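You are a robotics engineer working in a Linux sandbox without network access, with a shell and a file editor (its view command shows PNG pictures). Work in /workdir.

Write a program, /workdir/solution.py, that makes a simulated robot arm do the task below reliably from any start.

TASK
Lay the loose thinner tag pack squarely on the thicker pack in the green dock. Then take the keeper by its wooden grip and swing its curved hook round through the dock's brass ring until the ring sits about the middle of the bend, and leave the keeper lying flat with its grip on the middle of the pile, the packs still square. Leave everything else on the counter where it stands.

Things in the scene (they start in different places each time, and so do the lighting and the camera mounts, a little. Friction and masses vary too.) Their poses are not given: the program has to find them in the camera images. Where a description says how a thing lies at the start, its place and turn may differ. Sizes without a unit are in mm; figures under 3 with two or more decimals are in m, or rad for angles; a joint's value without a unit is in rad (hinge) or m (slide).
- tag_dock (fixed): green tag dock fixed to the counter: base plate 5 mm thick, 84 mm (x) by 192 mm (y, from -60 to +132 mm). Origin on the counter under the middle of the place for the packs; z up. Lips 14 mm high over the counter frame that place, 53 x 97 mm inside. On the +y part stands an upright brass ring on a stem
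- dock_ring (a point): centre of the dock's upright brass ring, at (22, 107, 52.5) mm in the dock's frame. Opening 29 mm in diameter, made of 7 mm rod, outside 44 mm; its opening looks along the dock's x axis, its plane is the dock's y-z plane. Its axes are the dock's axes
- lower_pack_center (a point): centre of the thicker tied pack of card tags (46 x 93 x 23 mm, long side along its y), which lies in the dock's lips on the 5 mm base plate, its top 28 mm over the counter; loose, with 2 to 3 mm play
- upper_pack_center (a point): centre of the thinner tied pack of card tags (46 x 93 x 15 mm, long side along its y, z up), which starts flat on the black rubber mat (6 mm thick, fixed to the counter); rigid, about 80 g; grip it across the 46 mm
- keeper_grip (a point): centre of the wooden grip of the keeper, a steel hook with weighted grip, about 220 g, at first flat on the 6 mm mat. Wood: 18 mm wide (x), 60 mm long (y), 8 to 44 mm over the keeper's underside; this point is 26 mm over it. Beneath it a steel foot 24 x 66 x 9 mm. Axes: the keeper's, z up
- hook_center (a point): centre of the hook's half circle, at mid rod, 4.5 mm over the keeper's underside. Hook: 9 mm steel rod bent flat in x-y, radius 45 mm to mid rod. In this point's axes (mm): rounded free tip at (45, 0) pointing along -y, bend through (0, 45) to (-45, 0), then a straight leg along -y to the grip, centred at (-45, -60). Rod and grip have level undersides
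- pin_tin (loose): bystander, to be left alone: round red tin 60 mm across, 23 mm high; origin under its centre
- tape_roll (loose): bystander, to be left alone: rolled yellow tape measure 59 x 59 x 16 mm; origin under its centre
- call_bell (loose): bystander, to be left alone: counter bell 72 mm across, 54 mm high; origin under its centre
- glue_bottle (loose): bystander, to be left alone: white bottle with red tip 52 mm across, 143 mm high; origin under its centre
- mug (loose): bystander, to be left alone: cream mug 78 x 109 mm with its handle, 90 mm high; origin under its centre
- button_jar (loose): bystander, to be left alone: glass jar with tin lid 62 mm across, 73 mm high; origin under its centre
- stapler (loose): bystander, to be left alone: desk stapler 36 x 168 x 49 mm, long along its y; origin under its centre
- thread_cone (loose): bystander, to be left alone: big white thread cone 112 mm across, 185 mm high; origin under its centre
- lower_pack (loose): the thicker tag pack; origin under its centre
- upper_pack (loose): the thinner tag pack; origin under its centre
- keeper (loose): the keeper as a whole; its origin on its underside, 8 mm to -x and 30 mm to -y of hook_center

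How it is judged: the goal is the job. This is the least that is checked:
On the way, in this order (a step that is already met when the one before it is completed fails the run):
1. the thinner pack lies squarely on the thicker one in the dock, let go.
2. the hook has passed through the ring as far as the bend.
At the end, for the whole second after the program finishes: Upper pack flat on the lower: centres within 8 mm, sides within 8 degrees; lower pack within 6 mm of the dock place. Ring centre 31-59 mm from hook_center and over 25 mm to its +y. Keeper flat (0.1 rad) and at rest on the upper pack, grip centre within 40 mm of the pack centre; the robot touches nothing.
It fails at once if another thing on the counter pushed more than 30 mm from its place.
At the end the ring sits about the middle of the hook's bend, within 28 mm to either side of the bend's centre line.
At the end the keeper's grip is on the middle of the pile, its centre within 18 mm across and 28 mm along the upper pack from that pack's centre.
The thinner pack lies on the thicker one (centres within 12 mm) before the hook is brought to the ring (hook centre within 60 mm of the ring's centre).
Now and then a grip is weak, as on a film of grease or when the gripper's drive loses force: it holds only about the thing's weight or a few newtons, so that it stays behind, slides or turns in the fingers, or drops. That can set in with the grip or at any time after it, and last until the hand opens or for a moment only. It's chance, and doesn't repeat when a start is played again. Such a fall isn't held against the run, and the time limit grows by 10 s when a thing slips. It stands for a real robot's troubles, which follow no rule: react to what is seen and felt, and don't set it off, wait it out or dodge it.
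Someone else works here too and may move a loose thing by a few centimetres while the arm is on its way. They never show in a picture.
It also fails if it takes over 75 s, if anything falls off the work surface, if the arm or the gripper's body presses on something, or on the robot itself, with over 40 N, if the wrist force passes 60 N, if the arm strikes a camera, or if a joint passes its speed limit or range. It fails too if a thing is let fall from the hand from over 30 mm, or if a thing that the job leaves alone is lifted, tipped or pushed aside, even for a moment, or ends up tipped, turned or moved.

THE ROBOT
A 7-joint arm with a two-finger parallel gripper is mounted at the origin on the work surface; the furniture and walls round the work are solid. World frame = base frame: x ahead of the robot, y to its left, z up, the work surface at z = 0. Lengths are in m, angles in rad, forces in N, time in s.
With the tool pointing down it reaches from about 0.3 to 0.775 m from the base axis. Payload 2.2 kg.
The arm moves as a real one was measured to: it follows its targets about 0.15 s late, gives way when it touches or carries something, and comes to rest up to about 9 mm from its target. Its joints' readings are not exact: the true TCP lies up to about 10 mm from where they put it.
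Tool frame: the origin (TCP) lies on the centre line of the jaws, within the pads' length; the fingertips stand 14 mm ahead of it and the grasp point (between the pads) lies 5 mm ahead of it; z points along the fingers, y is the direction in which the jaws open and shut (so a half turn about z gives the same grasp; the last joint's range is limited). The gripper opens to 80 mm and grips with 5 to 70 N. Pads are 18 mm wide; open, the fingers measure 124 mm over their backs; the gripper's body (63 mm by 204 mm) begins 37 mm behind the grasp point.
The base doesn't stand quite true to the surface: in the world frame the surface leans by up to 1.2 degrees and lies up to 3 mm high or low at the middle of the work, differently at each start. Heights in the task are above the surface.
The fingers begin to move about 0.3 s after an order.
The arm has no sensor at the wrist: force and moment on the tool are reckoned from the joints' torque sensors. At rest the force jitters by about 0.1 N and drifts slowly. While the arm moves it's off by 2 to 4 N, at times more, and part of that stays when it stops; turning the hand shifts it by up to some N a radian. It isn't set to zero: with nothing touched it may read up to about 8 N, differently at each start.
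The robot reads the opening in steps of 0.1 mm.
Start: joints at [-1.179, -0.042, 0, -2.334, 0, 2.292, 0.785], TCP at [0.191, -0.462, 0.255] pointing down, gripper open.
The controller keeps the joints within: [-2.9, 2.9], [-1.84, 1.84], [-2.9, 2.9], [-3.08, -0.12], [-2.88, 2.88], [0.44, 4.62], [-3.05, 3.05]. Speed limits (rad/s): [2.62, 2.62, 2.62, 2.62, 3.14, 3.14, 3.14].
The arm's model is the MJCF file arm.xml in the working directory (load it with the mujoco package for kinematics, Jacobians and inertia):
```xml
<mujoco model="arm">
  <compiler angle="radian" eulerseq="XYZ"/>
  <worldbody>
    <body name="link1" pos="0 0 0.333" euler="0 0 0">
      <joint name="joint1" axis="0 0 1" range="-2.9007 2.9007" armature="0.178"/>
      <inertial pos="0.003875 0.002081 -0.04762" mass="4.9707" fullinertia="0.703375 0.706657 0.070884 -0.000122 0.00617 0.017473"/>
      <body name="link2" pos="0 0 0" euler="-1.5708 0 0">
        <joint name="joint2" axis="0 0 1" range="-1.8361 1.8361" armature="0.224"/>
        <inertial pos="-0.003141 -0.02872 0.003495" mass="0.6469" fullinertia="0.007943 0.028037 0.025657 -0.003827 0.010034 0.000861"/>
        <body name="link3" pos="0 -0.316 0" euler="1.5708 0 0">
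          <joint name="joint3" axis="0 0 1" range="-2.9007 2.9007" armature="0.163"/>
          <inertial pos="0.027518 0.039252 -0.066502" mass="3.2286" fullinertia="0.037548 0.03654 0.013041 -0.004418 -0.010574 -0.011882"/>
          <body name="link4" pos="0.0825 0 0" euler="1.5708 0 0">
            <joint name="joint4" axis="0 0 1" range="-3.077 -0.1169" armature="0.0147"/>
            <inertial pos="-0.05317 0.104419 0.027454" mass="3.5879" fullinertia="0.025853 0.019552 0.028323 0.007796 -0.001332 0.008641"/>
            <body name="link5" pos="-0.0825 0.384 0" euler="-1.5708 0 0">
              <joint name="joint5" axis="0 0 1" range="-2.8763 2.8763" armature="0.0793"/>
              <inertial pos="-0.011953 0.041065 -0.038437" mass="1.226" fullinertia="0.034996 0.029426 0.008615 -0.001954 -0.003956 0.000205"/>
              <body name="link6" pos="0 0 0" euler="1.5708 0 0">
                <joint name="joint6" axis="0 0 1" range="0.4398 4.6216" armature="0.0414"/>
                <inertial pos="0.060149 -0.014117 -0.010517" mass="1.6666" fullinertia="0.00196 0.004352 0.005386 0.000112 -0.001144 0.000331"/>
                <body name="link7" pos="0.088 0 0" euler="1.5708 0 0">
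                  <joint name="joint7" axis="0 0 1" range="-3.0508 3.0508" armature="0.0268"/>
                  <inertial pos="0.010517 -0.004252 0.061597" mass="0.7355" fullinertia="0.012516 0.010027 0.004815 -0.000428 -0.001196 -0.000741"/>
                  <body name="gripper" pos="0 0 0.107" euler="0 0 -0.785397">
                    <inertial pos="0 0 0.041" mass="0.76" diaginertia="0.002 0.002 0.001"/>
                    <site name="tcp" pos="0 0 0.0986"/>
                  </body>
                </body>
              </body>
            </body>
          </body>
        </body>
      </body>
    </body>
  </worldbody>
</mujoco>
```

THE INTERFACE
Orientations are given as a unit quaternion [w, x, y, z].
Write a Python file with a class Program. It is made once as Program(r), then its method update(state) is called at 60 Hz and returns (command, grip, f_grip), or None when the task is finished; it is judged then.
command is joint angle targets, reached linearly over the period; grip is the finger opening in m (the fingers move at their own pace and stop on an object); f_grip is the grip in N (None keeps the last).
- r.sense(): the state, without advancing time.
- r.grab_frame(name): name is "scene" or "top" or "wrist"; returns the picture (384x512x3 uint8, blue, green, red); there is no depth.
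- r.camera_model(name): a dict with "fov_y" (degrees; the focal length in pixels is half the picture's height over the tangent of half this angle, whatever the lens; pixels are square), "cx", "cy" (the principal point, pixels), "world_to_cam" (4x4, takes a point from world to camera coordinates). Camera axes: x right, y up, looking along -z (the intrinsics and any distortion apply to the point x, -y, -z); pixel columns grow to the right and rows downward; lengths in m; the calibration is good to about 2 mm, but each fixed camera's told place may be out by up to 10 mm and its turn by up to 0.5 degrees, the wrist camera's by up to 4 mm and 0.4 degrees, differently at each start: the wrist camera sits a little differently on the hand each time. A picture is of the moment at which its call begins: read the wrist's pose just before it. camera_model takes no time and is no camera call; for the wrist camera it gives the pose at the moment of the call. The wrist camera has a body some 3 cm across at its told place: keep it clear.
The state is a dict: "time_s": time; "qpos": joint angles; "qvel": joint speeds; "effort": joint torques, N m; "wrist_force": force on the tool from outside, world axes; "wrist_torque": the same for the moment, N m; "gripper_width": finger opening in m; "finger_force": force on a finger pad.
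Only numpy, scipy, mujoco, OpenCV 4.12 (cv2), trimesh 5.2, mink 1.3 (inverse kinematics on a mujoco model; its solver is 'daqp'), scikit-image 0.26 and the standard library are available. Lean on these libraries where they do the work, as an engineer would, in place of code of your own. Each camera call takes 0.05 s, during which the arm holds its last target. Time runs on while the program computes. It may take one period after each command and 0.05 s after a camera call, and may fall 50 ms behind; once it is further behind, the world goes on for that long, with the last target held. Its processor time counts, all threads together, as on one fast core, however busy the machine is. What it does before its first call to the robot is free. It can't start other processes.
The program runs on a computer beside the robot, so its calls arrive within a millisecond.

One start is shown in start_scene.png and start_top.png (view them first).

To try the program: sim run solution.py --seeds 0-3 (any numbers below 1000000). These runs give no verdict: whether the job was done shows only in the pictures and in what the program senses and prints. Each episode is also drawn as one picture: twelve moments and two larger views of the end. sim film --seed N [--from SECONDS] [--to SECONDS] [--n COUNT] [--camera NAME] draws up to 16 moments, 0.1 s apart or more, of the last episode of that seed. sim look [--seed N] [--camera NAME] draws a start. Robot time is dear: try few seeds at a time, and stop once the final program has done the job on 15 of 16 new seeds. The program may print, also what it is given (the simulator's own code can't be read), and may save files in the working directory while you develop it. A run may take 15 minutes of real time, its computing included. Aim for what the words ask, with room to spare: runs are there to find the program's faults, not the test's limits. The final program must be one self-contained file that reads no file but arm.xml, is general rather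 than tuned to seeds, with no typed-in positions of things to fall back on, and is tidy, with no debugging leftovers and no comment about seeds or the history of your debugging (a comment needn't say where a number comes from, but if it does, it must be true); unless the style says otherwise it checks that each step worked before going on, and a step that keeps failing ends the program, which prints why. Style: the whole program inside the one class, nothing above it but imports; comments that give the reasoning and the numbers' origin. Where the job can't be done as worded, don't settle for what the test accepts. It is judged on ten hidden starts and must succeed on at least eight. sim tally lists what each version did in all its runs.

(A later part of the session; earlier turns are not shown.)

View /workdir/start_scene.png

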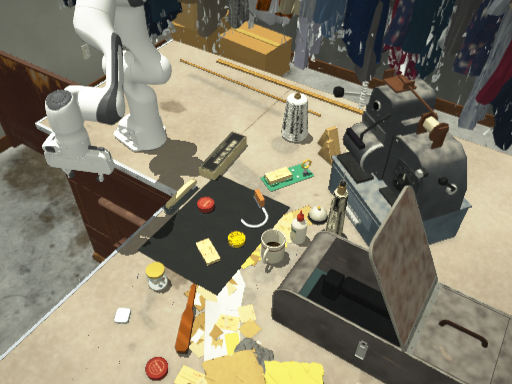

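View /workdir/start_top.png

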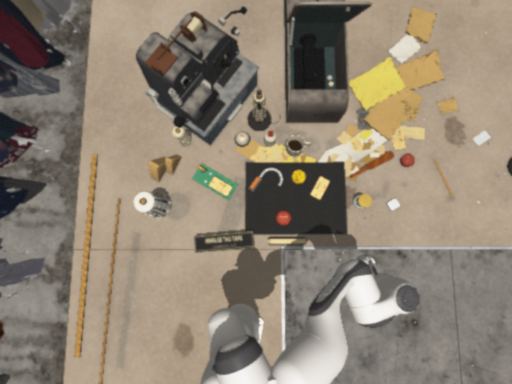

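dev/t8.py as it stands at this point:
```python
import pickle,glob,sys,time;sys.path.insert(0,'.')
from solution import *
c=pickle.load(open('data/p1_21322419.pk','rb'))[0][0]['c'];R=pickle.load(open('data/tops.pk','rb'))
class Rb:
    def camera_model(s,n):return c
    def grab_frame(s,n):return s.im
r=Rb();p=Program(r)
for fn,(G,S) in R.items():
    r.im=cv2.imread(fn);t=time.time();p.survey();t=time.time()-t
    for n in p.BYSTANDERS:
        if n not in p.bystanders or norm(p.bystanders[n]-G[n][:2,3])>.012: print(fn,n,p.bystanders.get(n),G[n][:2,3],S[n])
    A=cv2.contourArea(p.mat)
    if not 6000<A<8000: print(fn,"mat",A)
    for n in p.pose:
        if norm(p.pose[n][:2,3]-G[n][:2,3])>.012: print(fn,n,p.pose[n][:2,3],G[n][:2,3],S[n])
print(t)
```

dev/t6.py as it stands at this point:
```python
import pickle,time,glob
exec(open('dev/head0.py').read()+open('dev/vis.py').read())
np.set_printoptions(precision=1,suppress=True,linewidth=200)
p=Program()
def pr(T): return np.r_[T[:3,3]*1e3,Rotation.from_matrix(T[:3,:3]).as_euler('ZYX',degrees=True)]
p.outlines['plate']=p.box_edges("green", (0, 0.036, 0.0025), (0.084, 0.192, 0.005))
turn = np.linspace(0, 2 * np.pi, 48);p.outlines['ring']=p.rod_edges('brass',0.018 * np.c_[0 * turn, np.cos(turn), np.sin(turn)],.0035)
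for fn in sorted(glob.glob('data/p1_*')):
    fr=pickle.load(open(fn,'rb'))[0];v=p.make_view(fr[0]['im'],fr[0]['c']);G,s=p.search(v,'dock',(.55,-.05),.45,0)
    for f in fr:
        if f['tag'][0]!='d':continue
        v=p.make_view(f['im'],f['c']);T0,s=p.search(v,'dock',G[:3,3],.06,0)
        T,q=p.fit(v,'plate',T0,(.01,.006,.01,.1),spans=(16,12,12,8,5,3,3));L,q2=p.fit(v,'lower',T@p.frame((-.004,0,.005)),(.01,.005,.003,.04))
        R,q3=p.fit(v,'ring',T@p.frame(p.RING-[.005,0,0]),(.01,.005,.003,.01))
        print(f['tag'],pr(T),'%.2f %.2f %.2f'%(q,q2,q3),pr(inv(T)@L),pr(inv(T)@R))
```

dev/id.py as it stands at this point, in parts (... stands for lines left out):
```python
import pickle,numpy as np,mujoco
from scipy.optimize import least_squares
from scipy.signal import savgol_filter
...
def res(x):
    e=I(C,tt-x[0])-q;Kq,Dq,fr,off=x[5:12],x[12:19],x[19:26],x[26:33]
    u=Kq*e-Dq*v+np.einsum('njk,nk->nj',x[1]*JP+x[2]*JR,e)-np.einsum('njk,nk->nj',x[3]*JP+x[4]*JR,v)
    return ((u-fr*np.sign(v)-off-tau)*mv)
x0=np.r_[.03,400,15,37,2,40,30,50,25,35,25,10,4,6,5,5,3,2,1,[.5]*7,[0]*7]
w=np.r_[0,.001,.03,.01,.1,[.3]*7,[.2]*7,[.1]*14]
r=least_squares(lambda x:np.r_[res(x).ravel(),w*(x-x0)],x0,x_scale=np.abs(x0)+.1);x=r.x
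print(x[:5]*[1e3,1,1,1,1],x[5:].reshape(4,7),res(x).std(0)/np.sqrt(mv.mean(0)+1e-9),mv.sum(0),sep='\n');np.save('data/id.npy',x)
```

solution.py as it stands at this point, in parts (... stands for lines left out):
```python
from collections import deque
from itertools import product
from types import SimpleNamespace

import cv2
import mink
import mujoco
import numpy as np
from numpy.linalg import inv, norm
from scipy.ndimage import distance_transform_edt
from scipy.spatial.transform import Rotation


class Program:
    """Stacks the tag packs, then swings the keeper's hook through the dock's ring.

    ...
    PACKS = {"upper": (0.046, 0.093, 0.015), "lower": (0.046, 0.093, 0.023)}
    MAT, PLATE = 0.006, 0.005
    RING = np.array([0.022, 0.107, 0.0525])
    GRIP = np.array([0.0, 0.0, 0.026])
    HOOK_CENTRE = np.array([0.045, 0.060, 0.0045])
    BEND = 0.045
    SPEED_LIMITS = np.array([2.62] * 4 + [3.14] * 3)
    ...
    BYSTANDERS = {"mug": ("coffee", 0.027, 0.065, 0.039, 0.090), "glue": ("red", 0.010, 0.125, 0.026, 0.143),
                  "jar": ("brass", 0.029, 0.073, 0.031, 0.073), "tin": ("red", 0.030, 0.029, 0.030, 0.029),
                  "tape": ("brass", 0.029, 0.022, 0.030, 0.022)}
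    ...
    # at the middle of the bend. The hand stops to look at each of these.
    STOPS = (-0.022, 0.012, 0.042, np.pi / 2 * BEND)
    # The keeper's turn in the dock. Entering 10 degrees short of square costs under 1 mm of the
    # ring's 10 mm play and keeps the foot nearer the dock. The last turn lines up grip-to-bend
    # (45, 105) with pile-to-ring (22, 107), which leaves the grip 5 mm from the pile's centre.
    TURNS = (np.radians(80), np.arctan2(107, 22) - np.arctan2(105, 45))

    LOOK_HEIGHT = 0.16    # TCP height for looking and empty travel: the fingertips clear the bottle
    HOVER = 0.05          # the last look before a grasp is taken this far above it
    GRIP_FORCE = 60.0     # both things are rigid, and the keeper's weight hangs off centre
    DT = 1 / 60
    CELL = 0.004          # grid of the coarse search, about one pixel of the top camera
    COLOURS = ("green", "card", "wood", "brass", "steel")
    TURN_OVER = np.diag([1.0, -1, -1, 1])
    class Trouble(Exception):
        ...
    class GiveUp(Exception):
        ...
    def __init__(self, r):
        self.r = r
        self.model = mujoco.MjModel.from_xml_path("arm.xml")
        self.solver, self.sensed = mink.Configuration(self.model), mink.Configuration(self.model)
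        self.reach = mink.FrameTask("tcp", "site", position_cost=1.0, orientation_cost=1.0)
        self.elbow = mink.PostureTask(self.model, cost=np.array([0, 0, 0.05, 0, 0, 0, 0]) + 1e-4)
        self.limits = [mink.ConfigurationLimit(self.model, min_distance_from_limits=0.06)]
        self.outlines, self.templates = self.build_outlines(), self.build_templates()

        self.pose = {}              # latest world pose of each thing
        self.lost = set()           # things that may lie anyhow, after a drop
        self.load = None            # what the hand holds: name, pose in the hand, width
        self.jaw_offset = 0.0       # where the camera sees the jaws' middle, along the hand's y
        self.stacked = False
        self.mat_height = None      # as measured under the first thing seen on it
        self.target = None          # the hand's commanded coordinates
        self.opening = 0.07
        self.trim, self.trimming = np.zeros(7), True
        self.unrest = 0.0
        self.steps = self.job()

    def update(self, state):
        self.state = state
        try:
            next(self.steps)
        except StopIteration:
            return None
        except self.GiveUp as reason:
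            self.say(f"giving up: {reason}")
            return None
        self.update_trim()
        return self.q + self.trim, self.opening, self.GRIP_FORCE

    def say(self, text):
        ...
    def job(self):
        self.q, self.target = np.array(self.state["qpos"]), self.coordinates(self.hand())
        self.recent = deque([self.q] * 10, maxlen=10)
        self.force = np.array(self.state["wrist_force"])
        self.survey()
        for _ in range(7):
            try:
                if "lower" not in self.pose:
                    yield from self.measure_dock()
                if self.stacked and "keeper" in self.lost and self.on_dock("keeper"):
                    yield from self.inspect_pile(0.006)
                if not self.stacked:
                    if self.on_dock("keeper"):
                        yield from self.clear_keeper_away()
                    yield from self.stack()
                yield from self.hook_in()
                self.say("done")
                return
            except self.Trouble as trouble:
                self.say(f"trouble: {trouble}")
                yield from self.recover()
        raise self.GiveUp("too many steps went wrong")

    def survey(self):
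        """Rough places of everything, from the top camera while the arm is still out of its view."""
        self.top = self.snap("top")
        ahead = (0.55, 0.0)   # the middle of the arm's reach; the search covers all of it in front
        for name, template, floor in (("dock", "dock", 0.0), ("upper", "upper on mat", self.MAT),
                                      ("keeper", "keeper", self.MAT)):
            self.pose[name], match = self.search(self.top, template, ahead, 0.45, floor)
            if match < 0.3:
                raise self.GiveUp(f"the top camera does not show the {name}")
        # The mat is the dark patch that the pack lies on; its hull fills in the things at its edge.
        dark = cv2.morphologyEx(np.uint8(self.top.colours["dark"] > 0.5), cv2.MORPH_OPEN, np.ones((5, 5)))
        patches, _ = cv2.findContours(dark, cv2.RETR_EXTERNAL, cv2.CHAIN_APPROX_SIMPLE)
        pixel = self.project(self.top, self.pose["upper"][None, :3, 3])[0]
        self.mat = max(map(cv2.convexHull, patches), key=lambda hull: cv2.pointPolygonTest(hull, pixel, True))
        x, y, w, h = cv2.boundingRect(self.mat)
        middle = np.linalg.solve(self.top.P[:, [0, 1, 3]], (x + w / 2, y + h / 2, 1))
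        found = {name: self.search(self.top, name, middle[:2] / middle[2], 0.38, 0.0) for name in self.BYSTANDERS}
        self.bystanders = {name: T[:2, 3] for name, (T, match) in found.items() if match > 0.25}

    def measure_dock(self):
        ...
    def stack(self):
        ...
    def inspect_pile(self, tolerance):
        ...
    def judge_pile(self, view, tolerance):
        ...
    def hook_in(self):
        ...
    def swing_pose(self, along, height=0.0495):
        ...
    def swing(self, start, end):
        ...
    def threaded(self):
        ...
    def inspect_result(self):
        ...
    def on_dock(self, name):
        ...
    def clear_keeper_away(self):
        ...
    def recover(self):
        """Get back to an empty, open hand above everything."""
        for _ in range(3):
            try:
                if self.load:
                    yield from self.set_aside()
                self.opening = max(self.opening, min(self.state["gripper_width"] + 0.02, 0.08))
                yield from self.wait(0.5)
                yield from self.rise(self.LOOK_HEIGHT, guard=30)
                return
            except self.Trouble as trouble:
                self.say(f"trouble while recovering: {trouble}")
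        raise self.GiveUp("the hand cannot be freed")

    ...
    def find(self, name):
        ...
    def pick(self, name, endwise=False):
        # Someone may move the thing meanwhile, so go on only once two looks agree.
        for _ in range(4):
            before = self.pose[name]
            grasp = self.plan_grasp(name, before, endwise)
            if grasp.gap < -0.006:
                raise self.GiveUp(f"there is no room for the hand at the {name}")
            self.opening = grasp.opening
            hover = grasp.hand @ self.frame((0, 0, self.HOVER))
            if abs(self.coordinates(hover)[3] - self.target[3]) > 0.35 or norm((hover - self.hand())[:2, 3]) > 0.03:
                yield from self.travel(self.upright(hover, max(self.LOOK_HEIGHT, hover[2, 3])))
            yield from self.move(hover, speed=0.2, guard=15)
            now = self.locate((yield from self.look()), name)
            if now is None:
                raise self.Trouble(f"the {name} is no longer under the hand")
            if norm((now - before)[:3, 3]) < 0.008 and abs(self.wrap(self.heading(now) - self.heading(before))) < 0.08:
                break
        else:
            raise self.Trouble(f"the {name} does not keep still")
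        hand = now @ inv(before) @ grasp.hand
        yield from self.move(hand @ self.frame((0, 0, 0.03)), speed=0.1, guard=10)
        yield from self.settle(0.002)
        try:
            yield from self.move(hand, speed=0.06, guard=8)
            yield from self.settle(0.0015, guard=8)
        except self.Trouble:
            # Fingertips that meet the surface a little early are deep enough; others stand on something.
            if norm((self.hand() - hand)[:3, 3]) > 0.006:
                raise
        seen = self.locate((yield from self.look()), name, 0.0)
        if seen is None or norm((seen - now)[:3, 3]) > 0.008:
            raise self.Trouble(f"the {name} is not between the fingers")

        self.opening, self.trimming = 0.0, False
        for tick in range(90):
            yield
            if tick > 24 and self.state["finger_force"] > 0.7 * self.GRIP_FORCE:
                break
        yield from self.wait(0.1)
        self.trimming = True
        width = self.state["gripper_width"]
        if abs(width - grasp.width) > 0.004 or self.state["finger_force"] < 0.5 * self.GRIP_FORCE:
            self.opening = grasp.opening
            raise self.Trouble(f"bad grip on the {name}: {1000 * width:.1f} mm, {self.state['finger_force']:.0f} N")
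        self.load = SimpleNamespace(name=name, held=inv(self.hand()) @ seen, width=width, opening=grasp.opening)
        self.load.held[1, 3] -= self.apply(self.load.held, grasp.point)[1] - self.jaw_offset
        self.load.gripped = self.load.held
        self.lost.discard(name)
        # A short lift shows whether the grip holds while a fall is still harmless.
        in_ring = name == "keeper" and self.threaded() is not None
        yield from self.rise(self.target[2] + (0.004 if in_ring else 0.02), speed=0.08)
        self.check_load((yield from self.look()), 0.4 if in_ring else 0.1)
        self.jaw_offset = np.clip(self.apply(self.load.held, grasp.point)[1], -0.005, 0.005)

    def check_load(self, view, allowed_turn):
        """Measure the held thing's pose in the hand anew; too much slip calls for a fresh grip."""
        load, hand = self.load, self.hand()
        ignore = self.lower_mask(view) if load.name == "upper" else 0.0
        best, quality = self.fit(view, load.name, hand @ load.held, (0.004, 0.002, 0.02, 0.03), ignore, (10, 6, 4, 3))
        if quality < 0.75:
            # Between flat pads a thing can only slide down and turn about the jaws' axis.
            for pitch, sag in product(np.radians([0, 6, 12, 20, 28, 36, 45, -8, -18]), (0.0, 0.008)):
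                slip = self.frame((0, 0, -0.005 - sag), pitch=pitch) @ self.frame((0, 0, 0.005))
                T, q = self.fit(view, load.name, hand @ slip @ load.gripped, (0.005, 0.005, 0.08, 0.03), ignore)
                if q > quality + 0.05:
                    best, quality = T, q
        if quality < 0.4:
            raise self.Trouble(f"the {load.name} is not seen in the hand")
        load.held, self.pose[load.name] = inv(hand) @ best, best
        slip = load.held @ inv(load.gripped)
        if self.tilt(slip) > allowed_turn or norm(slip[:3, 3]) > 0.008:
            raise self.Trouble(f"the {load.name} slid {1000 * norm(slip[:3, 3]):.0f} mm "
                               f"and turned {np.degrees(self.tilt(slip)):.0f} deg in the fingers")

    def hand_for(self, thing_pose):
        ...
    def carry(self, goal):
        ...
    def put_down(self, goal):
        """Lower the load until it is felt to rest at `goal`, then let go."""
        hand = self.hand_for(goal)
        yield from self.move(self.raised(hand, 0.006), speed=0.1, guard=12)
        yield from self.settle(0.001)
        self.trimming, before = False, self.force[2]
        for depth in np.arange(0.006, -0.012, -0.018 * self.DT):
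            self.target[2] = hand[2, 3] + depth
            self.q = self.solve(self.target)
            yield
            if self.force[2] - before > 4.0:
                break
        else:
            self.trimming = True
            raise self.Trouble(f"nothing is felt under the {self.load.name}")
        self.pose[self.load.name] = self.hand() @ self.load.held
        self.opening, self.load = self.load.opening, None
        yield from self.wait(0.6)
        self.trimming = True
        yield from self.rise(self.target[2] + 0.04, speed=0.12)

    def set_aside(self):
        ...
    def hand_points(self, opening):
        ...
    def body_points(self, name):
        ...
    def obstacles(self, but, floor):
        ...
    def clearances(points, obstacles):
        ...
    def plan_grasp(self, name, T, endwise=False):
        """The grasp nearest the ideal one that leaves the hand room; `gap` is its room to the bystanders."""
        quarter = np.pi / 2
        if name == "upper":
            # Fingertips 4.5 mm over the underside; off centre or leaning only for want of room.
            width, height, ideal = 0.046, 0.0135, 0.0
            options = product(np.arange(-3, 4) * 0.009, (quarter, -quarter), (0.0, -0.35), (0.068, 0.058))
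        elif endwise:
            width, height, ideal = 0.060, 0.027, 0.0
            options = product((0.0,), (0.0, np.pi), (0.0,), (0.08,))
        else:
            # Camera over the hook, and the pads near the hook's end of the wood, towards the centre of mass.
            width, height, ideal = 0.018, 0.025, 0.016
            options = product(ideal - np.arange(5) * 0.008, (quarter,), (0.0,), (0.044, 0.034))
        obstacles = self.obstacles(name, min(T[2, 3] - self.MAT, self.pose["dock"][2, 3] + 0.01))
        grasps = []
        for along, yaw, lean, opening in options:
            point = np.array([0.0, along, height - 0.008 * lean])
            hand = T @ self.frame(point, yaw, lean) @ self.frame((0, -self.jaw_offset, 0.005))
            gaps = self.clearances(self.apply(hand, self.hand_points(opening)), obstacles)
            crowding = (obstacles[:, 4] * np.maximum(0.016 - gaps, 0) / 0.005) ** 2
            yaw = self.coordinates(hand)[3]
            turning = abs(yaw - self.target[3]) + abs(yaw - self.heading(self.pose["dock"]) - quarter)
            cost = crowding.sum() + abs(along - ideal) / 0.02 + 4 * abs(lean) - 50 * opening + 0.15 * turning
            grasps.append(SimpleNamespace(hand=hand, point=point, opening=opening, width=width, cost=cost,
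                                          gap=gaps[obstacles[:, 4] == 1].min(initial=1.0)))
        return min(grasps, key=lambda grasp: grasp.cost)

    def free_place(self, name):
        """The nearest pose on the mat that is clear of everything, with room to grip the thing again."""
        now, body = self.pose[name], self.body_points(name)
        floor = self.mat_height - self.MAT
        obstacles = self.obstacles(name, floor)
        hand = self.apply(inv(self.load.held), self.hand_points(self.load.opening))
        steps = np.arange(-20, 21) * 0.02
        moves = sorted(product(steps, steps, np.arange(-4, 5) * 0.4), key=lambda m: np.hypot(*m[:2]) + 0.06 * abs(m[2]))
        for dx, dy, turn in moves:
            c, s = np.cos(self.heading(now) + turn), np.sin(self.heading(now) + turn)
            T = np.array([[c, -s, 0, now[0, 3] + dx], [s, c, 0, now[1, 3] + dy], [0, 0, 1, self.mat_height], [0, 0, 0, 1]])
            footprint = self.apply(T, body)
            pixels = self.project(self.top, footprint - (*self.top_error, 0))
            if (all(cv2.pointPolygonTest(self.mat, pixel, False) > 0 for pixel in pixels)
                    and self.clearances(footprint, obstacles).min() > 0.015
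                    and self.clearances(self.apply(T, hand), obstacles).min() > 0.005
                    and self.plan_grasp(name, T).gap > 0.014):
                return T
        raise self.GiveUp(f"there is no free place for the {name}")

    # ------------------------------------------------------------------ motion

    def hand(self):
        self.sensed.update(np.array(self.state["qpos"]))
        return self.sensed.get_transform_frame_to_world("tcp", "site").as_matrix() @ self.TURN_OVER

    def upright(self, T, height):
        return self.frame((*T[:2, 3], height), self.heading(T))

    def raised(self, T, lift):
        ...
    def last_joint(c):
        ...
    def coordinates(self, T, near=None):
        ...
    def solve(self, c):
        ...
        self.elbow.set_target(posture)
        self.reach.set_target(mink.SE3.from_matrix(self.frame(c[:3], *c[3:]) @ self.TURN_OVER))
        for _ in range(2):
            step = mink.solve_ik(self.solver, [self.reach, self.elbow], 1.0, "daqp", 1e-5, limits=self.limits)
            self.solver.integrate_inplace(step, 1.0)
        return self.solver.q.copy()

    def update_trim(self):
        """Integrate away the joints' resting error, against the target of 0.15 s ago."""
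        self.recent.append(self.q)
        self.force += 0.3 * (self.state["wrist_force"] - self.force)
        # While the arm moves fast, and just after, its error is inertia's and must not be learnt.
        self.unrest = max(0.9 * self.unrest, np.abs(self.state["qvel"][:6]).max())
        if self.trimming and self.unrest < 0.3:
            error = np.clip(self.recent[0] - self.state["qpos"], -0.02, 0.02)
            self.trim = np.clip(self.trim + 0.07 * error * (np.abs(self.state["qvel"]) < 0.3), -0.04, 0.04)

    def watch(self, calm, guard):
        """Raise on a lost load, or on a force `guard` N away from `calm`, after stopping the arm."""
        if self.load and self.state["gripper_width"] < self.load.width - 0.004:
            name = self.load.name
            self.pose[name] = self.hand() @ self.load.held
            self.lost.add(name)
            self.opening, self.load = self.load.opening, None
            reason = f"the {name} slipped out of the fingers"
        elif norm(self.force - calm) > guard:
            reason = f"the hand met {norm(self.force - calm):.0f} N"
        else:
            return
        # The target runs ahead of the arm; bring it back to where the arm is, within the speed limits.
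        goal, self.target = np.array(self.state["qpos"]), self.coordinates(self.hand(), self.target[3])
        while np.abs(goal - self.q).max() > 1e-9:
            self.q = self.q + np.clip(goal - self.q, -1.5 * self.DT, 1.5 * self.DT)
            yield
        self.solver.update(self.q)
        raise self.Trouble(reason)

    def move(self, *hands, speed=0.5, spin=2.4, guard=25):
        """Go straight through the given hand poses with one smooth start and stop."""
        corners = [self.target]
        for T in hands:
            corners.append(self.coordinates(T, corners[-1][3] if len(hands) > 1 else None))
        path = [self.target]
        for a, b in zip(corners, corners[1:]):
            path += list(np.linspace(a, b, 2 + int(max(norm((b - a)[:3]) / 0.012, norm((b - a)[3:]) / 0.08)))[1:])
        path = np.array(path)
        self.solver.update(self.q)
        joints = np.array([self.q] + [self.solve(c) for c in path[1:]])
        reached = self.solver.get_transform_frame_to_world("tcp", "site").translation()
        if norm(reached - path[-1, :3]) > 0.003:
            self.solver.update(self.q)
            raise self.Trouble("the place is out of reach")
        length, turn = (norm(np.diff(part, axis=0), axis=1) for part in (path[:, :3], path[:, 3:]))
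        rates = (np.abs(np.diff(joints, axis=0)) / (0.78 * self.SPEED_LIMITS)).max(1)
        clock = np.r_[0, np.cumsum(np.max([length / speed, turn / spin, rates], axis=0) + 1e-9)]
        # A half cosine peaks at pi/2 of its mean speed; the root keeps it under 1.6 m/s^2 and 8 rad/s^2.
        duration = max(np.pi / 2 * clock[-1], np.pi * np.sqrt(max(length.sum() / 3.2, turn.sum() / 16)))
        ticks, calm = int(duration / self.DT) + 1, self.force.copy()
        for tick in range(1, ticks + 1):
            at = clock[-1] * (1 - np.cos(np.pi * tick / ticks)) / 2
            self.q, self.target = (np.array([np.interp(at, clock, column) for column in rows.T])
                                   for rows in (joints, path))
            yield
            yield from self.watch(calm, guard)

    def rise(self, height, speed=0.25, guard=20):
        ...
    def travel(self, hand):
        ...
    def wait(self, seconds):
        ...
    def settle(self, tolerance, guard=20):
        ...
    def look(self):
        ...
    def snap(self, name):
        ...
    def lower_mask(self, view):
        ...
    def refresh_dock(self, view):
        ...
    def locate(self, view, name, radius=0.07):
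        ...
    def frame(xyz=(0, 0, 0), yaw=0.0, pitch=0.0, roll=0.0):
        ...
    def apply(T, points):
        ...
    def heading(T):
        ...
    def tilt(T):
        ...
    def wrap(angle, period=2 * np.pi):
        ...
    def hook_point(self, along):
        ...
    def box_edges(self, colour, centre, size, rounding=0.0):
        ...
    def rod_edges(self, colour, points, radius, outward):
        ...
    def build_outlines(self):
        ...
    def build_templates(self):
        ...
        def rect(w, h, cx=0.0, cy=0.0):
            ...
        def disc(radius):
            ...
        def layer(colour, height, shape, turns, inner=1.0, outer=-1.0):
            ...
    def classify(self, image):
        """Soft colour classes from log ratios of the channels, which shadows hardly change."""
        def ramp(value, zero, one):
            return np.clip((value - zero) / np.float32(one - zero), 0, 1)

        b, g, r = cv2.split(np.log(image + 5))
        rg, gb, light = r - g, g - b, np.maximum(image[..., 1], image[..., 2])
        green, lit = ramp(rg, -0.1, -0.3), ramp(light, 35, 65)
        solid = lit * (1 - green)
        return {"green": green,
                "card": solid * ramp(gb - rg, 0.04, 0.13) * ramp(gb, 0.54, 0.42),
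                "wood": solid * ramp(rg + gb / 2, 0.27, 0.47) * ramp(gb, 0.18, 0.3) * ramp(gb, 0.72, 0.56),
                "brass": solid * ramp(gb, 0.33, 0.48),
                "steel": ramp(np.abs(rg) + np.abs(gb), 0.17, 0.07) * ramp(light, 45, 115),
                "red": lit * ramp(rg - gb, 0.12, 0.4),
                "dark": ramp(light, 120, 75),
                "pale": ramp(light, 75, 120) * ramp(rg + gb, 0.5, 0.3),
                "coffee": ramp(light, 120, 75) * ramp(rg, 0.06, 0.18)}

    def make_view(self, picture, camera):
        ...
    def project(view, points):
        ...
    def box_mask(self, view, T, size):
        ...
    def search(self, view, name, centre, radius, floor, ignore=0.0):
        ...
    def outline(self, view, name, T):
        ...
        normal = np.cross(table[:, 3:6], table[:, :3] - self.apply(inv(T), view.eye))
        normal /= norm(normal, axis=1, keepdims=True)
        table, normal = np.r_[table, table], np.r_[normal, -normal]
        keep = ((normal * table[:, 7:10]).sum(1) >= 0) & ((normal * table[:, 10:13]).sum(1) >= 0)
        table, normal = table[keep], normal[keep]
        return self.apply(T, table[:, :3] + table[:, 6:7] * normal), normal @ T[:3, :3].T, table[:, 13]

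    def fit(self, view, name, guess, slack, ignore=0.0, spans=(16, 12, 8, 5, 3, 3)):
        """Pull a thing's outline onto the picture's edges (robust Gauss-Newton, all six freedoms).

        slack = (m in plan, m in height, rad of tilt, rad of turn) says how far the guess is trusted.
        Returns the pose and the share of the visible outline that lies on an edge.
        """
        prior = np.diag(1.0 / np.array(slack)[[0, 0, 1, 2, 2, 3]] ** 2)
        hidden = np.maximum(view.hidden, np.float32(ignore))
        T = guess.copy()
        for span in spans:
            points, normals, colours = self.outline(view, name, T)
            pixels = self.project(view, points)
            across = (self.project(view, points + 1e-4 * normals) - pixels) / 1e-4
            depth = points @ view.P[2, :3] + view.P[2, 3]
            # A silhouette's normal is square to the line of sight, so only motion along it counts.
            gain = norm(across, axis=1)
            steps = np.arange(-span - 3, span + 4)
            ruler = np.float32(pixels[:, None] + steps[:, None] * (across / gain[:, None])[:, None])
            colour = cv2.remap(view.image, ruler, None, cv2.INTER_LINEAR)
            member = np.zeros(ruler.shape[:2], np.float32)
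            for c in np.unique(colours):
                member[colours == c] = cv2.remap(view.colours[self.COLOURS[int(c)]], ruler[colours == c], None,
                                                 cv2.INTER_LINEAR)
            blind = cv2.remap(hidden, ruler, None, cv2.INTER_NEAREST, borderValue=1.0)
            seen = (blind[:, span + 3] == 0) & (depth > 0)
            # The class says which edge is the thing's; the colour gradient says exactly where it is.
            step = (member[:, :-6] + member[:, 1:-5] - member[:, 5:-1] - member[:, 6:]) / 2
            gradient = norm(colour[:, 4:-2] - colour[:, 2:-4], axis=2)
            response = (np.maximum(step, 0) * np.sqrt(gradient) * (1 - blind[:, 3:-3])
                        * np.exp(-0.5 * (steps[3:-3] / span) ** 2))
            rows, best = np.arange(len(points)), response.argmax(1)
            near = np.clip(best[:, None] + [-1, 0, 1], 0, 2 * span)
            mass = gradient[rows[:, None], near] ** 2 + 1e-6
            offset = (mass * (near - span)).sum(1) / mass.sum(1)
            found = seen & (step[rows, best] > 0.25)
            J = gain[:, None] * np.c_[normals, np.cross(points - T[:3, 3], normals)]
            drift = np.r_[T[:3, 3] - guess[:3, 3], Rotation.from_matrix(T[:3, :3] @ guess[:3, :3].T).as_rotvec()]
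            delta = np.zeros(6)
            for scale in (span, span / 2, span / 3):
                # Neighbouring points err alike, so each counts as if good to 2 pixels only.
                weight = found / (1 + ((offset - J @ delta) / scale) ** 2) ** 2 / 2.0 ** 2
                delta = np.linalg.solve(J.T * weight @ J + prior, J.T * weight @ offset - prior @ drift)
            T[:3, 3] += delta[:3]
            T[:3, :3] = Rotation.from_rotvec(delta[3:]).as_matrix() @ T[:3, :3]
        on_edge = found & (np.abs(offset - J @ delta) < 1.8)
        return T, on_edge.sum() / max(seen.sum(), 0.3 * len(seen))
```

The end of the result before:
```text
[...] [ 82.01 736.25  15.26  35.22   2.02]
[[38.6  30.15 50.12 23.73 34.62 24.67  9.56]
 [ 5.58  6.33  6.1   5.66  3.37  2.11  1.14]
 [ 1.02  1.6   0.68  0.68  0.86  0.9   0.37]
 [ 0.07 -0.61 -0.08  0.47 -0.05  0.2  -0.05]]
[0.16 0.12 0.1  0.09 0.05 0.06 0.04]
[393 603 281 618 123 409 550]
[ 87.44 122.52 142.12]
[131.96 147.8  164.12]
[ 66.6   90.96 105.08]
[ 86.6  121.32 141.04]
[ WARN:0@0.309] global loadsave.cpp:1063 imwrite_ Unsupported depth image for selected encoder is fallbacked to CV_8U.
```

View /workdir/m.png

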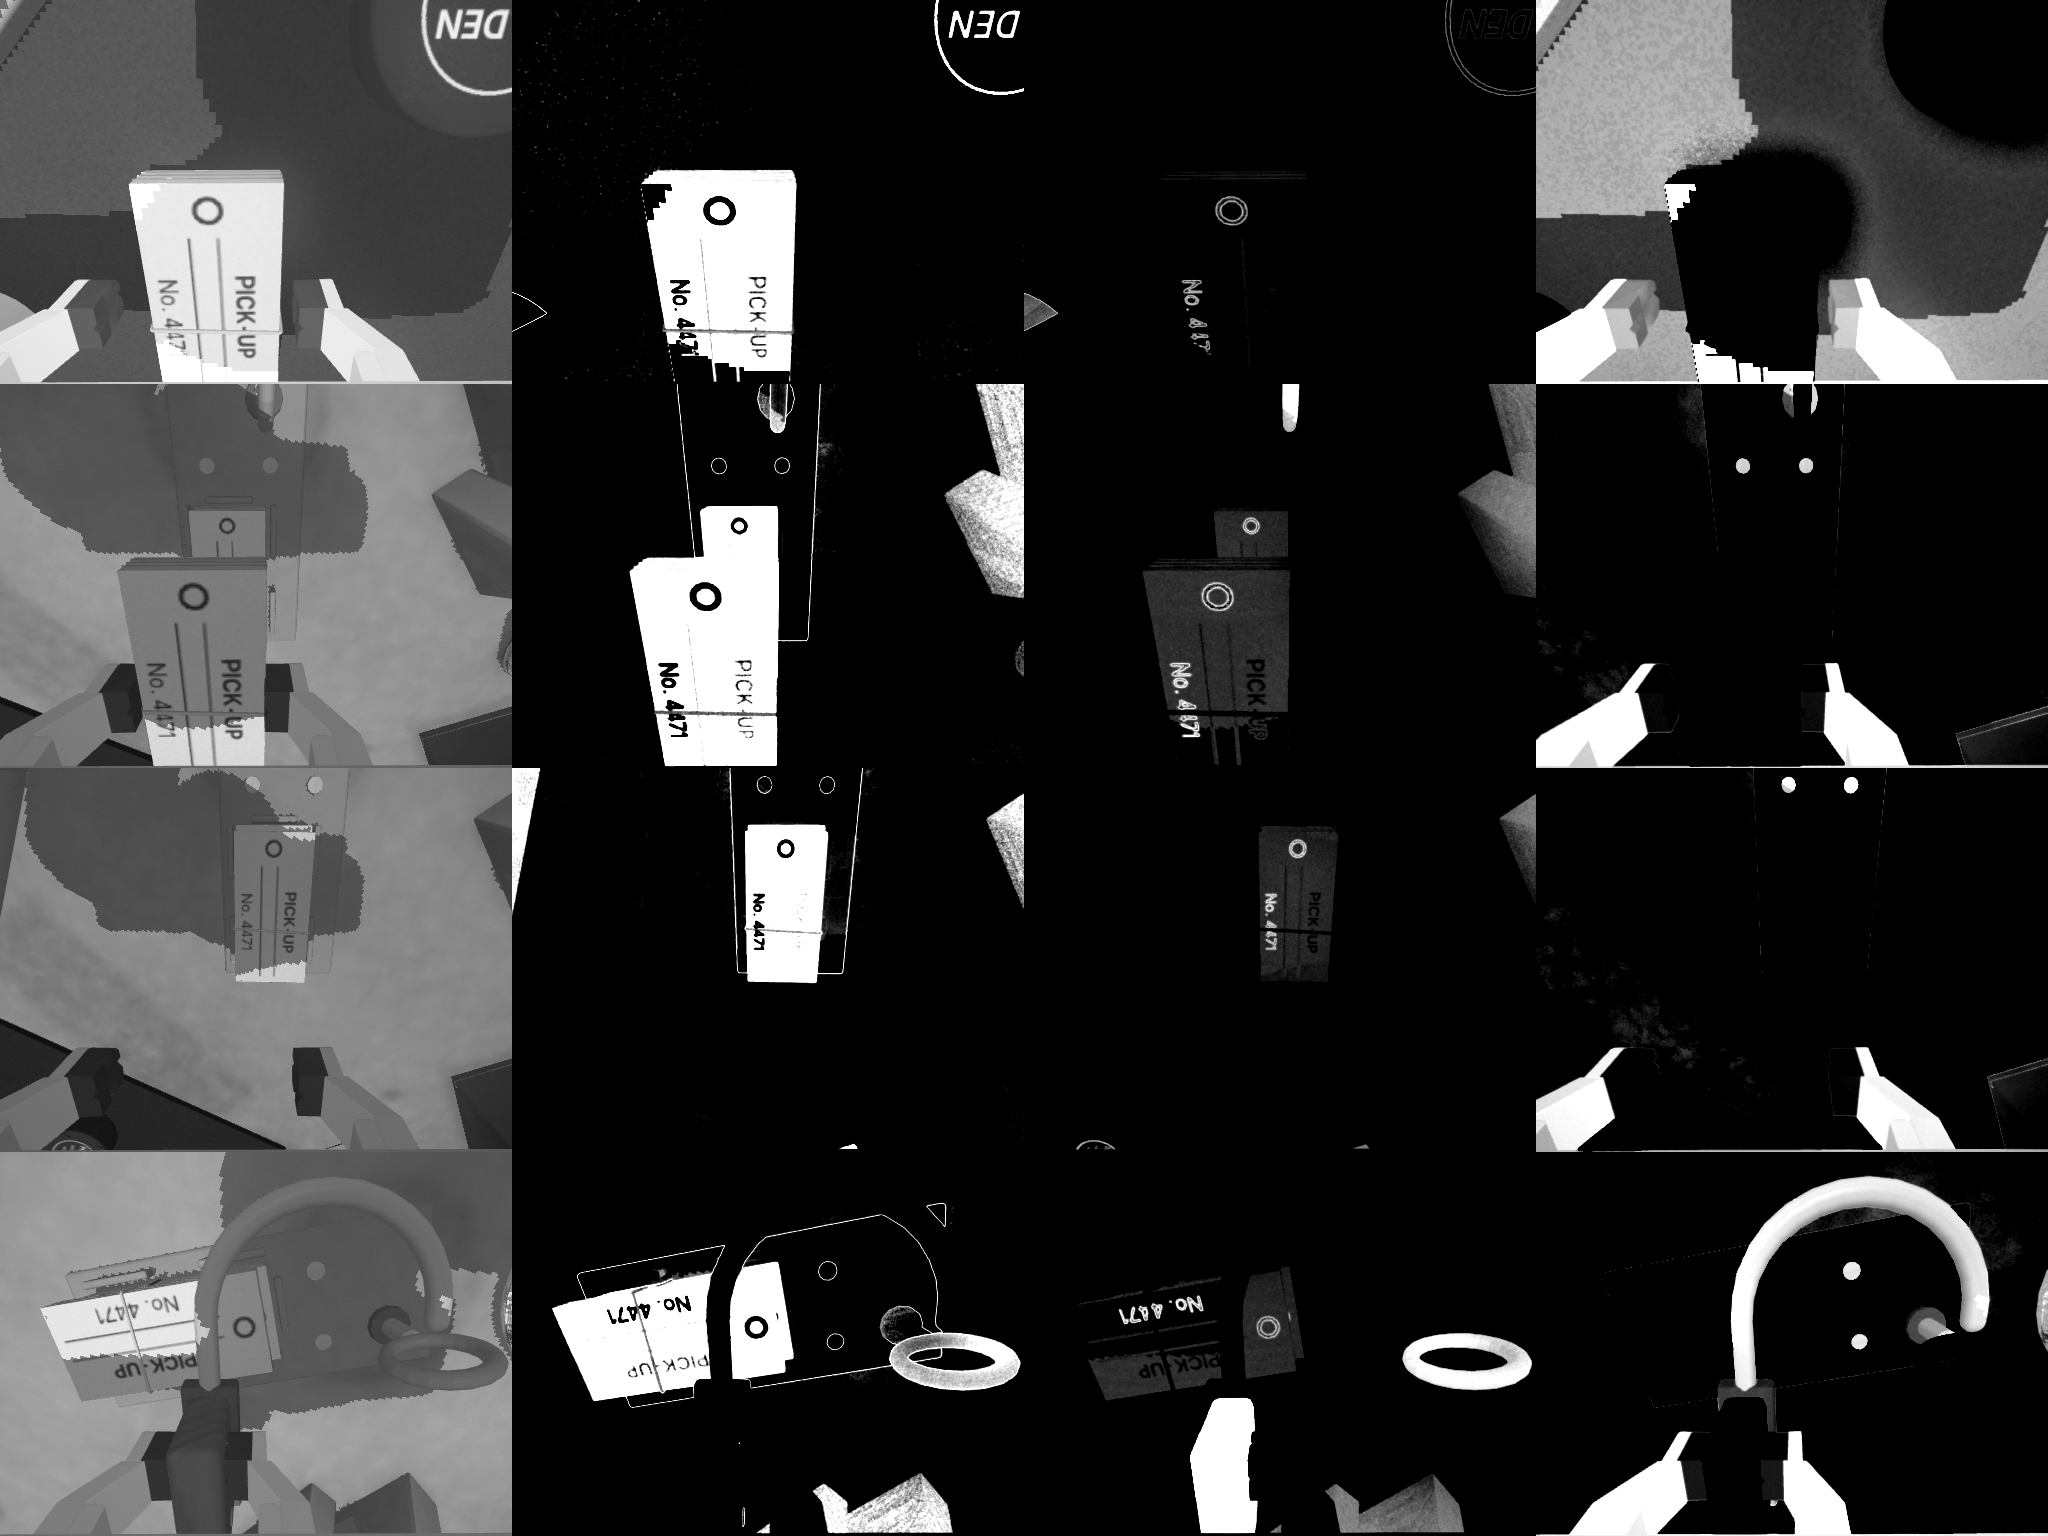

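```bash
cd /workdir; python - <<'E'
def rep(s,a,b):
    assert s.count(a)==1,(s.count(a),a);return s.replace(a,b)
def cut(s,a,b,new):
    i=s.index(a);j=s.index(b,i);return s[:i]+new+s[j:]
s=open('dev/vis.py').read()
s=rep(s,'''        solid = lit * (1 - green)
''','''        solid = lit * (1 - green)
        # Over the black mat the exposure rises until lit card burns to white and lit wood to yellow.
        burnt_red, burnt_green = ramp(image[..., 2], 244, 252), ramp(image[..., 1], 244, 252)
        card = solid * ramp(gb - rg, 0.04, 0.13) * ramp(gb, 0.54, 0.42)
        wood = solid * ramp(rg + gb / 2, 0.27, 0.47) * ramp(gb, 0.18, 0.3)
''')
s=cut(s,'                "card": solid','                "brass"','''                "card": np.maximum(card, burnt_red * burnt_green * ramp(gb, 0.4, 0.3)),
                "wood": np.maximum(wood, burnt_red * ramp(gb, 0.25, 0.33)) * ramp(gb, 0.72, 0.56),
''')
s=rep(s,'ramp(light, 45, 115)','ramp(g, np.log(45), np.log(190))')
s=rep(s,'spans=(16, 12, 8, 5, 3, 3)):','spans=(16, 12, 8, 5, 3, 3), least=0.3):')
s=rep(s,'0.3 * len(seen)','least * len(seen)')
s=rep(s,'''        Returns the pose and the share of the visible outline that lies on an edge.
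''','''        Returns the pose and the share of the visible outline that lies on an edge; at least the
        share `least` of the whole outline counts as visible.
''')
open('dev/vis.py','w').write(s)

s=open('dev/head.py').read()
s=rep(s,'from scipy.ndimage import distance_transform_edt','from scipy.ndimage import convolve1d, distance_transform_edt')
s=rep(s,'''    LOOK_HEIGHT =''','''    # The arm answers its targets like a delayed spring and damper, partly per joint and partly at
    # the flange, with dry friction. These are fitted to a recording of its motion.
    DELAY = 5             # control periods
    STIFFNESS = (np.array([39, 30, 50, 24, 35, 25, 10]), np.repeat([740, 15], 3))
    DAMPING = (np.array([5.6, 6.3, 6.1, 5.7, 3.4, 2.1, 1.1]), np.repeat([35, 2], 3))
    FRICTION = np.array([1.0, 1.5, 0.7, 0.7, 0.85, 0.9, 0.37])
    WEIGHTS = {"upper": 0.8, "keeper": 2.2}

    LOOK_HEIGHT =''')
s=rep(s,'''        self.unrest = 0.0
''','''        self.qd, self.qdd = np.zeros(7), np.zeros(7)
''')
s=rep(s,'''        self.update_trim()
        return self.q + self.trim, self.opening''','''        self.force += 0.3 * (state["wrist_force"] - self.force)
        return self.command(), self.opening''')
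s=rep(s,'deque([self.q] * 10, maxlen=10)','deque([self.q] * self.DELAY, maxlen=self.DELAY)')
s=cut(s,'    def update_trim','    def watch','''    def command(self):
        """The joint targets that make the arm follow self.q, only late by its delay."""
        model, data = self.model, self.dynamics
        data.qpos[:] = self.q
        mujoco.mj_forward(model, data)
        J, torque = np.zeros((6, 7)), np.zeros(7)
        mujoco.mj_jac(model, data, J[:3], J[3:], data.body("gripper").xpos, model.body("gripper").id)
        K, D = (np.diag(joints) + J.T * flange @ J for joints, flange in (self.STIFFNESS, self.DAMPING))
        mujoco.mj_mulM(model, data, torque, self.qdd)
        error = self.recent[0] - self.state["qpos"] if self.trimming else np.zeros(7)
        self.recent.append(self.q)
        # Most of the friction is pushed against, along the motion or else towards the target;
        # what the model lacks is integrated away while the arm is slow.
        torque += D @ self.qd + self.FRICTION * (0.9 * np.tanh(self.qd / 0.01)
                                                 + 0.5 * np.tanh(error / 0.003) * (np.abs(self.qd) < 0.005))
        if self.load and self.load.lifted:
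            torque += J[2] * self.WEIGHTS[self.load.name]
        if np.abs(self.qd).max() < 0.8:
            self.trim = np.clip(self.trim + 0.04 * np.clip(error, -0.01, 0.01), -0.03, 0.03)
        self.qd, self.qdd = np.zeros(7), np.zeros(7)
        return self.q + self.trim + np.linalg.solve(K, torque)

''')
s=rep(s,'''        self.reach = mink''','''        self.dynamics = mujoco.MjData(self.model)
        self.reach = mink''')
s=cut(s,'        # The target runs ahead','        raise self.Trouble(reason)','''        # Stop where the arm is, allowing it the way it makes during its delay.
        self.q = self.state["qpos"] + self.state["qvel"] * (self.DELAY * self.DT if dropped else 0.0)
        self.solver.update(self.q)
        self.target = self.coordinates(self.hand(self.q), self.target[3])
        trimming, self.trimming = self.trimming, False
        yield from self.wait(0.3)
        self.trimming = trimming
''')
s=rep(s,'''        if self.load and self.state["gripper_width"] < self.load.width - 0.004:
''','''        dropped = self.load and self.state["gripper_width"] < self.load.width - 0.004
        if dropped:
''')
s=rep(s,'''    def hand(self):
        self.sensed.update(np.array(self.state["qpos"]))''','''    def hand(self, q=None):
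        self.sensed.update(np.array(self.state["qpos"] if q is None else q))''')
s=cut(s,'    def move(self','    def rise','''    def move(self, *hands, speed=0.45, spin=2.2, guard=25, until=None):
        """Go straight through the given hand poses with one smooth start and stop, or till `until()`."""
        corners = [self.target]
        for T in hands:
            corners.append(self.coordinates(T, corners[-1][3] if len(hands) > 1 else None))
        path = [self.target]
        for a, b in zip(corners, corners[1:]):
            path += list(np.linspace(a, b, 2 + int(max(norm((b - a)[:3]) / 0.012, norm((b - a)[3:]) / 0.08)))[1:])
        path = np.array(path)
        self.solver.update(self.q)
        joints = np.array([self.q] + [self.solve(c) for c in path[1:]])
        if norm(self.hand(joints[-1])[:3, 3] - path[-1, :3]) > 0.003:
            raise self.Trouble("the place is out of reach")
        # Time the path at even speed, then smooth it with a window long enough to keep the
        # acceleration under about 1.6 m/s^2 and 8 rad/s^2.
        length, turn = (norm(np.diff(part, axis=0), axis=1) for part in (path[:, :3], path[:, 3:]))
        rates = (np.abs(np.diff(joints, axis=0)) / (0.72 * self.SPEED_LIMITS)).max(1)
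        clock = np.r_[0, np.cumsum(np.max([length / speed, turn / spin, rates], axis=0) + 1e-9)]
        push = max(length.sum() / 0.8, turn.sum() / 4)
        half = int(max(0.3, min(push / clock[-1], 1.4 * np.sqrt(push))) / self.DT / 2)
        times = np.arange(-half, clock[-1] / self.DT + half + 1) * self.DT
        window = np.hanning(2 * half + 1)
        qs, targets = (convolve1d(np.array([np.interp(times, clock, column) for column in rows.T]).T,
                                  window / window.sum(), axis=0, mode="nearest") for rows in (joints, path))
        qds = np.gradient(qs, self.DT, axis=0)
        calm = self.force.copy()
        for self.q, self.qd, self.qdd, self.target in zip(qs, qds, np.gradient(qds, self.DT, axis=0), targets):
            yield
            yield from self.watch(calm, guard)
            if until and until():
                return

''')
s=cut(s,'        self.trimming, before = False','        self.pose[self.load.name] = self.hand() @ self.load.held\n        self.opening, self.load = self.load.opening, None\n        yield from self.wait(0.6)','''        touch = self.force[2] + 3.5
        self.trimming = False
        try:
            yield from self.move(self.raised(hand, -0.014), speed=0.018, until=lambda: self.force[2] > touch)
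        finally:
            self.trimming = True
        if self.force[2] <= touch:
            raise self.Trouble(f"nothing is felt under the {self.load.name}")
        if self.hand()[2, 3] > hand[2, 3] + 0.01:
            self.say(f"the {self.load.name} met its support early")
        # Take most of the push off, so that the hand does not spring when it lets go.
        self.target = self.coordinates(self.frame((*self.target[:2], self.hand()[2, 3] - 0.001), *self.target[3:]))
        self.solver.update(self.q)
        self.q, self.trimming = self.solve(self.target), False
''')
s=rep(s,'''        if self.hand()[2, 3] > hand[2, 3] + 0.01:
            self.say(f"the {self.load.name} met its support early")
''','')
s=rep(s,'width=width, opening=grasp.opening)','width=width,\n                                    opening=grasp.opening)')
s=rep(s,'if self.load and self.load.lifted:','if self.load:')
s=rep(s,'self.state["finger_force"] > 0.7 * self.GRIP_FORCE','self.state["finger_force"] > 0.4 * self.GRIP_FORCE')
s=rep(s,'self.state["finger_force"] < 0.5 * self.GRIP_FORCE','self.state["finger_force"] < 0.3 * self.GRIP_FORCE')
s=rep(s,'''        best, quality = self.fit(view, load.name, hand @ load.held, (0.004, 0.002, 0.02, 0.03), ignore, (10, 6, 4, 3))
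''','''        best, quality = self.fit(view, load.name, hand @ load.held, (0.004, 0.002, 0.02, 0.03), ignore,
                                 (10, 6, 4, 3), least=0.12)
''')
s=rep(s,'''(0.005, 0.005, 0.08, 0.03), ignore)
                if q > quality + 0.05:''','''(0.005, 0.005, 0.08, 0.03), ignore,
                                least=0.12)
                if q > quality + 0.05:''')
# mat
s=cut(s,'        # The mat is the dark patch','        self.bystanders = {','''        among = (self.pose["upper"][:2, 3] + self.pose["keeper"][:2, 3]) / 2
        found = {name: self.search(self.top, name, among, 0.5, 0.0) for name in self.BYSTANDERS}
''')
s=rep(s,'''        now, body = self.pose[name], self.body_points(name)
''','''        mat = self.mat_mask()
        now, body = self.pose[name], self.body_points(name)
''')
s=rep(s,'''            pixels = self.project(self.top, footprint - (*self.top_error, 0))
            if (all(cv2.pointPolygonTest(self.mat, pixel, False) > 0 for pixel in pixels)
''','''            u, v = np.int32(self.project(self.top, footprint - (*self.top_error, 0))).T
            if (mat[np.clip(v, 0, mat.shape[0] - 1), np.clip(u, 0, mat.shape[1] - 1)].all()
''')
s=rep(s,'''    def free_place(self, name):''','''    def mat_mask(self):
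        """The mat in the top picture: the largest rectangle that is dark, or the things lying on it."""
        return cv2.medianBlur(np.uint8(self.top.colours["dark"] > 0.5), 35)

    def free_place(self, name):''')
open('dev/head.py','w').write(s)
E
cat dev/head.py dev/vis.py > solution.py
cat > dev/armsim.py <<'E'
import sys;sys.path.insert(0,'.')
from solution import *
np.set_printoptions(precision=1,suppress=True,linewidth=200)
x=np.load('data/id.npy')
def run(fs,ms,delay,verbose):
    m=mujoco.MjModel.from_xml_path('arm.xml');m.opt.timestep=1/600;m.dof_frictionloss[:]=x[19:26]*fs;m.opt.gravity[:]=0;m.dof_solimp[:,:2]=.999;m.dof_solref[:,0]=.004;m.opt.noslip_iterations=3;d=mujoco.MjData(m)
    d.qpos[:]=[-1.179,-.042,0,-2.334,0,2.292,.785];p=Program(None);out=[]
    def job():
        s=p;s.q,s.target=np.array(s.state['qpos']),s.coordinates(s.hand());s.recent=deque([s.q]*s.DELAY,maxlen=s.DELAY);s.force=np.zeros(3)
        s.pose['dock']=s.frame((.54,.18,0),.5);s.load=None
        held=inv(s.frame((0,.016,.03),np.pi/2));sw=lambda a:s.swing_pose(a)@inv(held)
        for hs,kw in [([s.frame((.55,.2,.16),2)],{}),([s.frame((.6,-.17,.16),-2.6)],{}),([s.frame((.6,-.172,.075),-2.55)],dict(speed=.15)),([s.frame((.602,-.17,.055),-2.55)],dict(speed=.08)),([s.frame((.602,-.17,.025),-2.55)],dict(speed=.05)),([s.frame((.602,-.17,.125),-2.55)],dict(speed=.2)),([s.raised(sw(-.022),.045)],dict(speed=.35)),([sw(-.022)],dict(speed=.08))]+[([sw(a) for a in np.linspace(u,v,12)[1:]],dict(speed=.05,spin=.5)) for u,v in zip(s.STOPS,s.STOPS[1:])]:
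            t0=d.time;E=[];V=[];T=deque([s.target[:3]]*6,maxlen=6)
            for _ in s.move(*hs,**kw):
                yield;T.append(s.target[:3]);E.append(s.hand()[:3,3]-T[0]);V.append((abs(d.qvel)/s.SPEED_LIMITS).max())
            t1=d.time;yield from s.settle(.001)
            out.append((t1-t0,d.time-t1,*np.abs(E).max(0)*1e3,norm(s.hand()[:3,3]-s.target[:3])*1e3,max(V)*10))
    p.steps=job();buf=deque([d.qpos.copy()]*delay,maxlen=delay);last=d.qpos.copy()
    while True:
        r=p.update(dict(time_s=d.time,qpos=d.qpos.copy(),qvel=d.qvel.copy(),wrist_force=np.zeros(3),gripper_width=.08))
        if r is None:break
        for k in range(10):
            buf.append(last+(r[0]-last)*(k+1)/10);J=np.zeros((6,7));mujoco.mj_forward(m,d);mujoco.mj_jac(m,d,J[:3],J[3:],d.xpos[-1],m.nbody-1)
            d.qfrc_applied[:]=(np.diag(x[5:12])+J.T*np.repeat(x[1:3],3)@J)@(buf[0]-d.qpos)-(np.diag(x[12:19])+J.T*np.repeat(x[3:5],3)@J)@d.qvel+d.qfrc_bias-x[26:33]*ms
            mujoco.mj_step(m,d)
        last=r[0]
    print(fs,ms,delay);print(np.array(out).T)
for a in ((1,1,41),(.7,0,35),(1.4,-2,50)): run(*a,0)
E
python dev/armsim.py; sed -i '/A=cv2.contourArea/d;/"mat",A/d' dev/t8.py; python dev/t8.py
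python - <<'E'
import sys;sys.path.insert(0,'/workdir')
from solution import *
p=Program(None);R=[]
for n in (10,11,14,15,20,23,25,128,121,192,170,105):
    im=cv2.imread(f'tops/{n}.png');c=p.classify(cv2.GaussianBlur(np.float32(im),(3,3),.6));p.top=SimpleNamespace(colours=c);im[p.mat_mask()>0,1]=160;R.append(im[90:300,120:420])
cv2.imwrite('m.png',np.vstack([np.hstack(R[i:i+4]) for i in (0,4,8)]))
E
```

View /workdir/m.png

```text
1 1 41
[[2.3 1.5 0.9 0.6 0.9 0.8 1.5 0.9 1.2 1.3 1.3]
 [0.  0.  0.  0.  0.  0.  0.7 0.  0.6 0.  0. ]
 [6.3 2.1 0.5 0.2 0.4 1.1 0.9 1.  0.8 1.3 0.5]
 [6.4 5.6 0.5 0.1 0.8 1.9 6.5 0.5 0.9 1.1 1.1]
 [2.5 2.1 2.8 1.1 1.1 2.6 2.  2.7 1.  1.4 0.3]
 [0.7 0.5 0.1 0.3 0.6 0.6 1.  0.8 1.  0.7 0.1]
 [4.3 7.2 1.4 0.8 0.5 1.8 5.3 0.7 1.5 1.6 1.7]]
0.7 0 35
[[ 2.3  1.5  0.9  0.6  0.9  0.8  1.5  0.9  1.2  1.3  1.3]
 [ 0.   0.   0.7  0.1  0.   0.6  0.5  0.7  0.2  0.   0. ]
 [ 9.2  1.7  0.7  0.6  0.6  1.8  1.   1.1  1.5  0.6  0.5]
 [10.6 11.   0.5  0.4  0.5  0.6 10.5  0.6  1.1  0.8  1. ]
 [ 1.8  1.4  4.7  3.9  0.9  6.9  0.8  1.7  1.3  0.6  0.3]
 [ 1.   0.4  1.   1.   0.6  1.   0.9  1.   1.   0.5  0.5]
 [ 4.3  7.2  1.4  0.8  0.5  1.9  5.3  0.6  1.5  1.6  1.7]]
1.4 -2 50
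[[2.3 1.5 0.9 0.6 0.9 0.8 1.5 0.9 1.2 1.3 1.3]
 [1.  1.  0.7 1.  0.9 1.  1.  1.  1.  1.  0. ]
 [3.9 7.1 4.1 1.2 2.7 6.6 6.3 1.9 3.8 3.7 1.5]
 [1.7 3.5 1.1 0.7 2.4 4.  3.6 0.3 2.8 1.4 2.8]
 [6.5 5.2 2.9 1.8 4.6 5.9 5.5 1.7 3.1 1.6 1.1]
 [1.3 1.9 1.  2.2 0.9 1.1 2.  1.3 2.7 1.6 0.3]
 [4.3 7.2 1.4 0.9 0.5 1.8 5.3 0.7 1.5 1.6 1.7]]
0.8412008285522461
```

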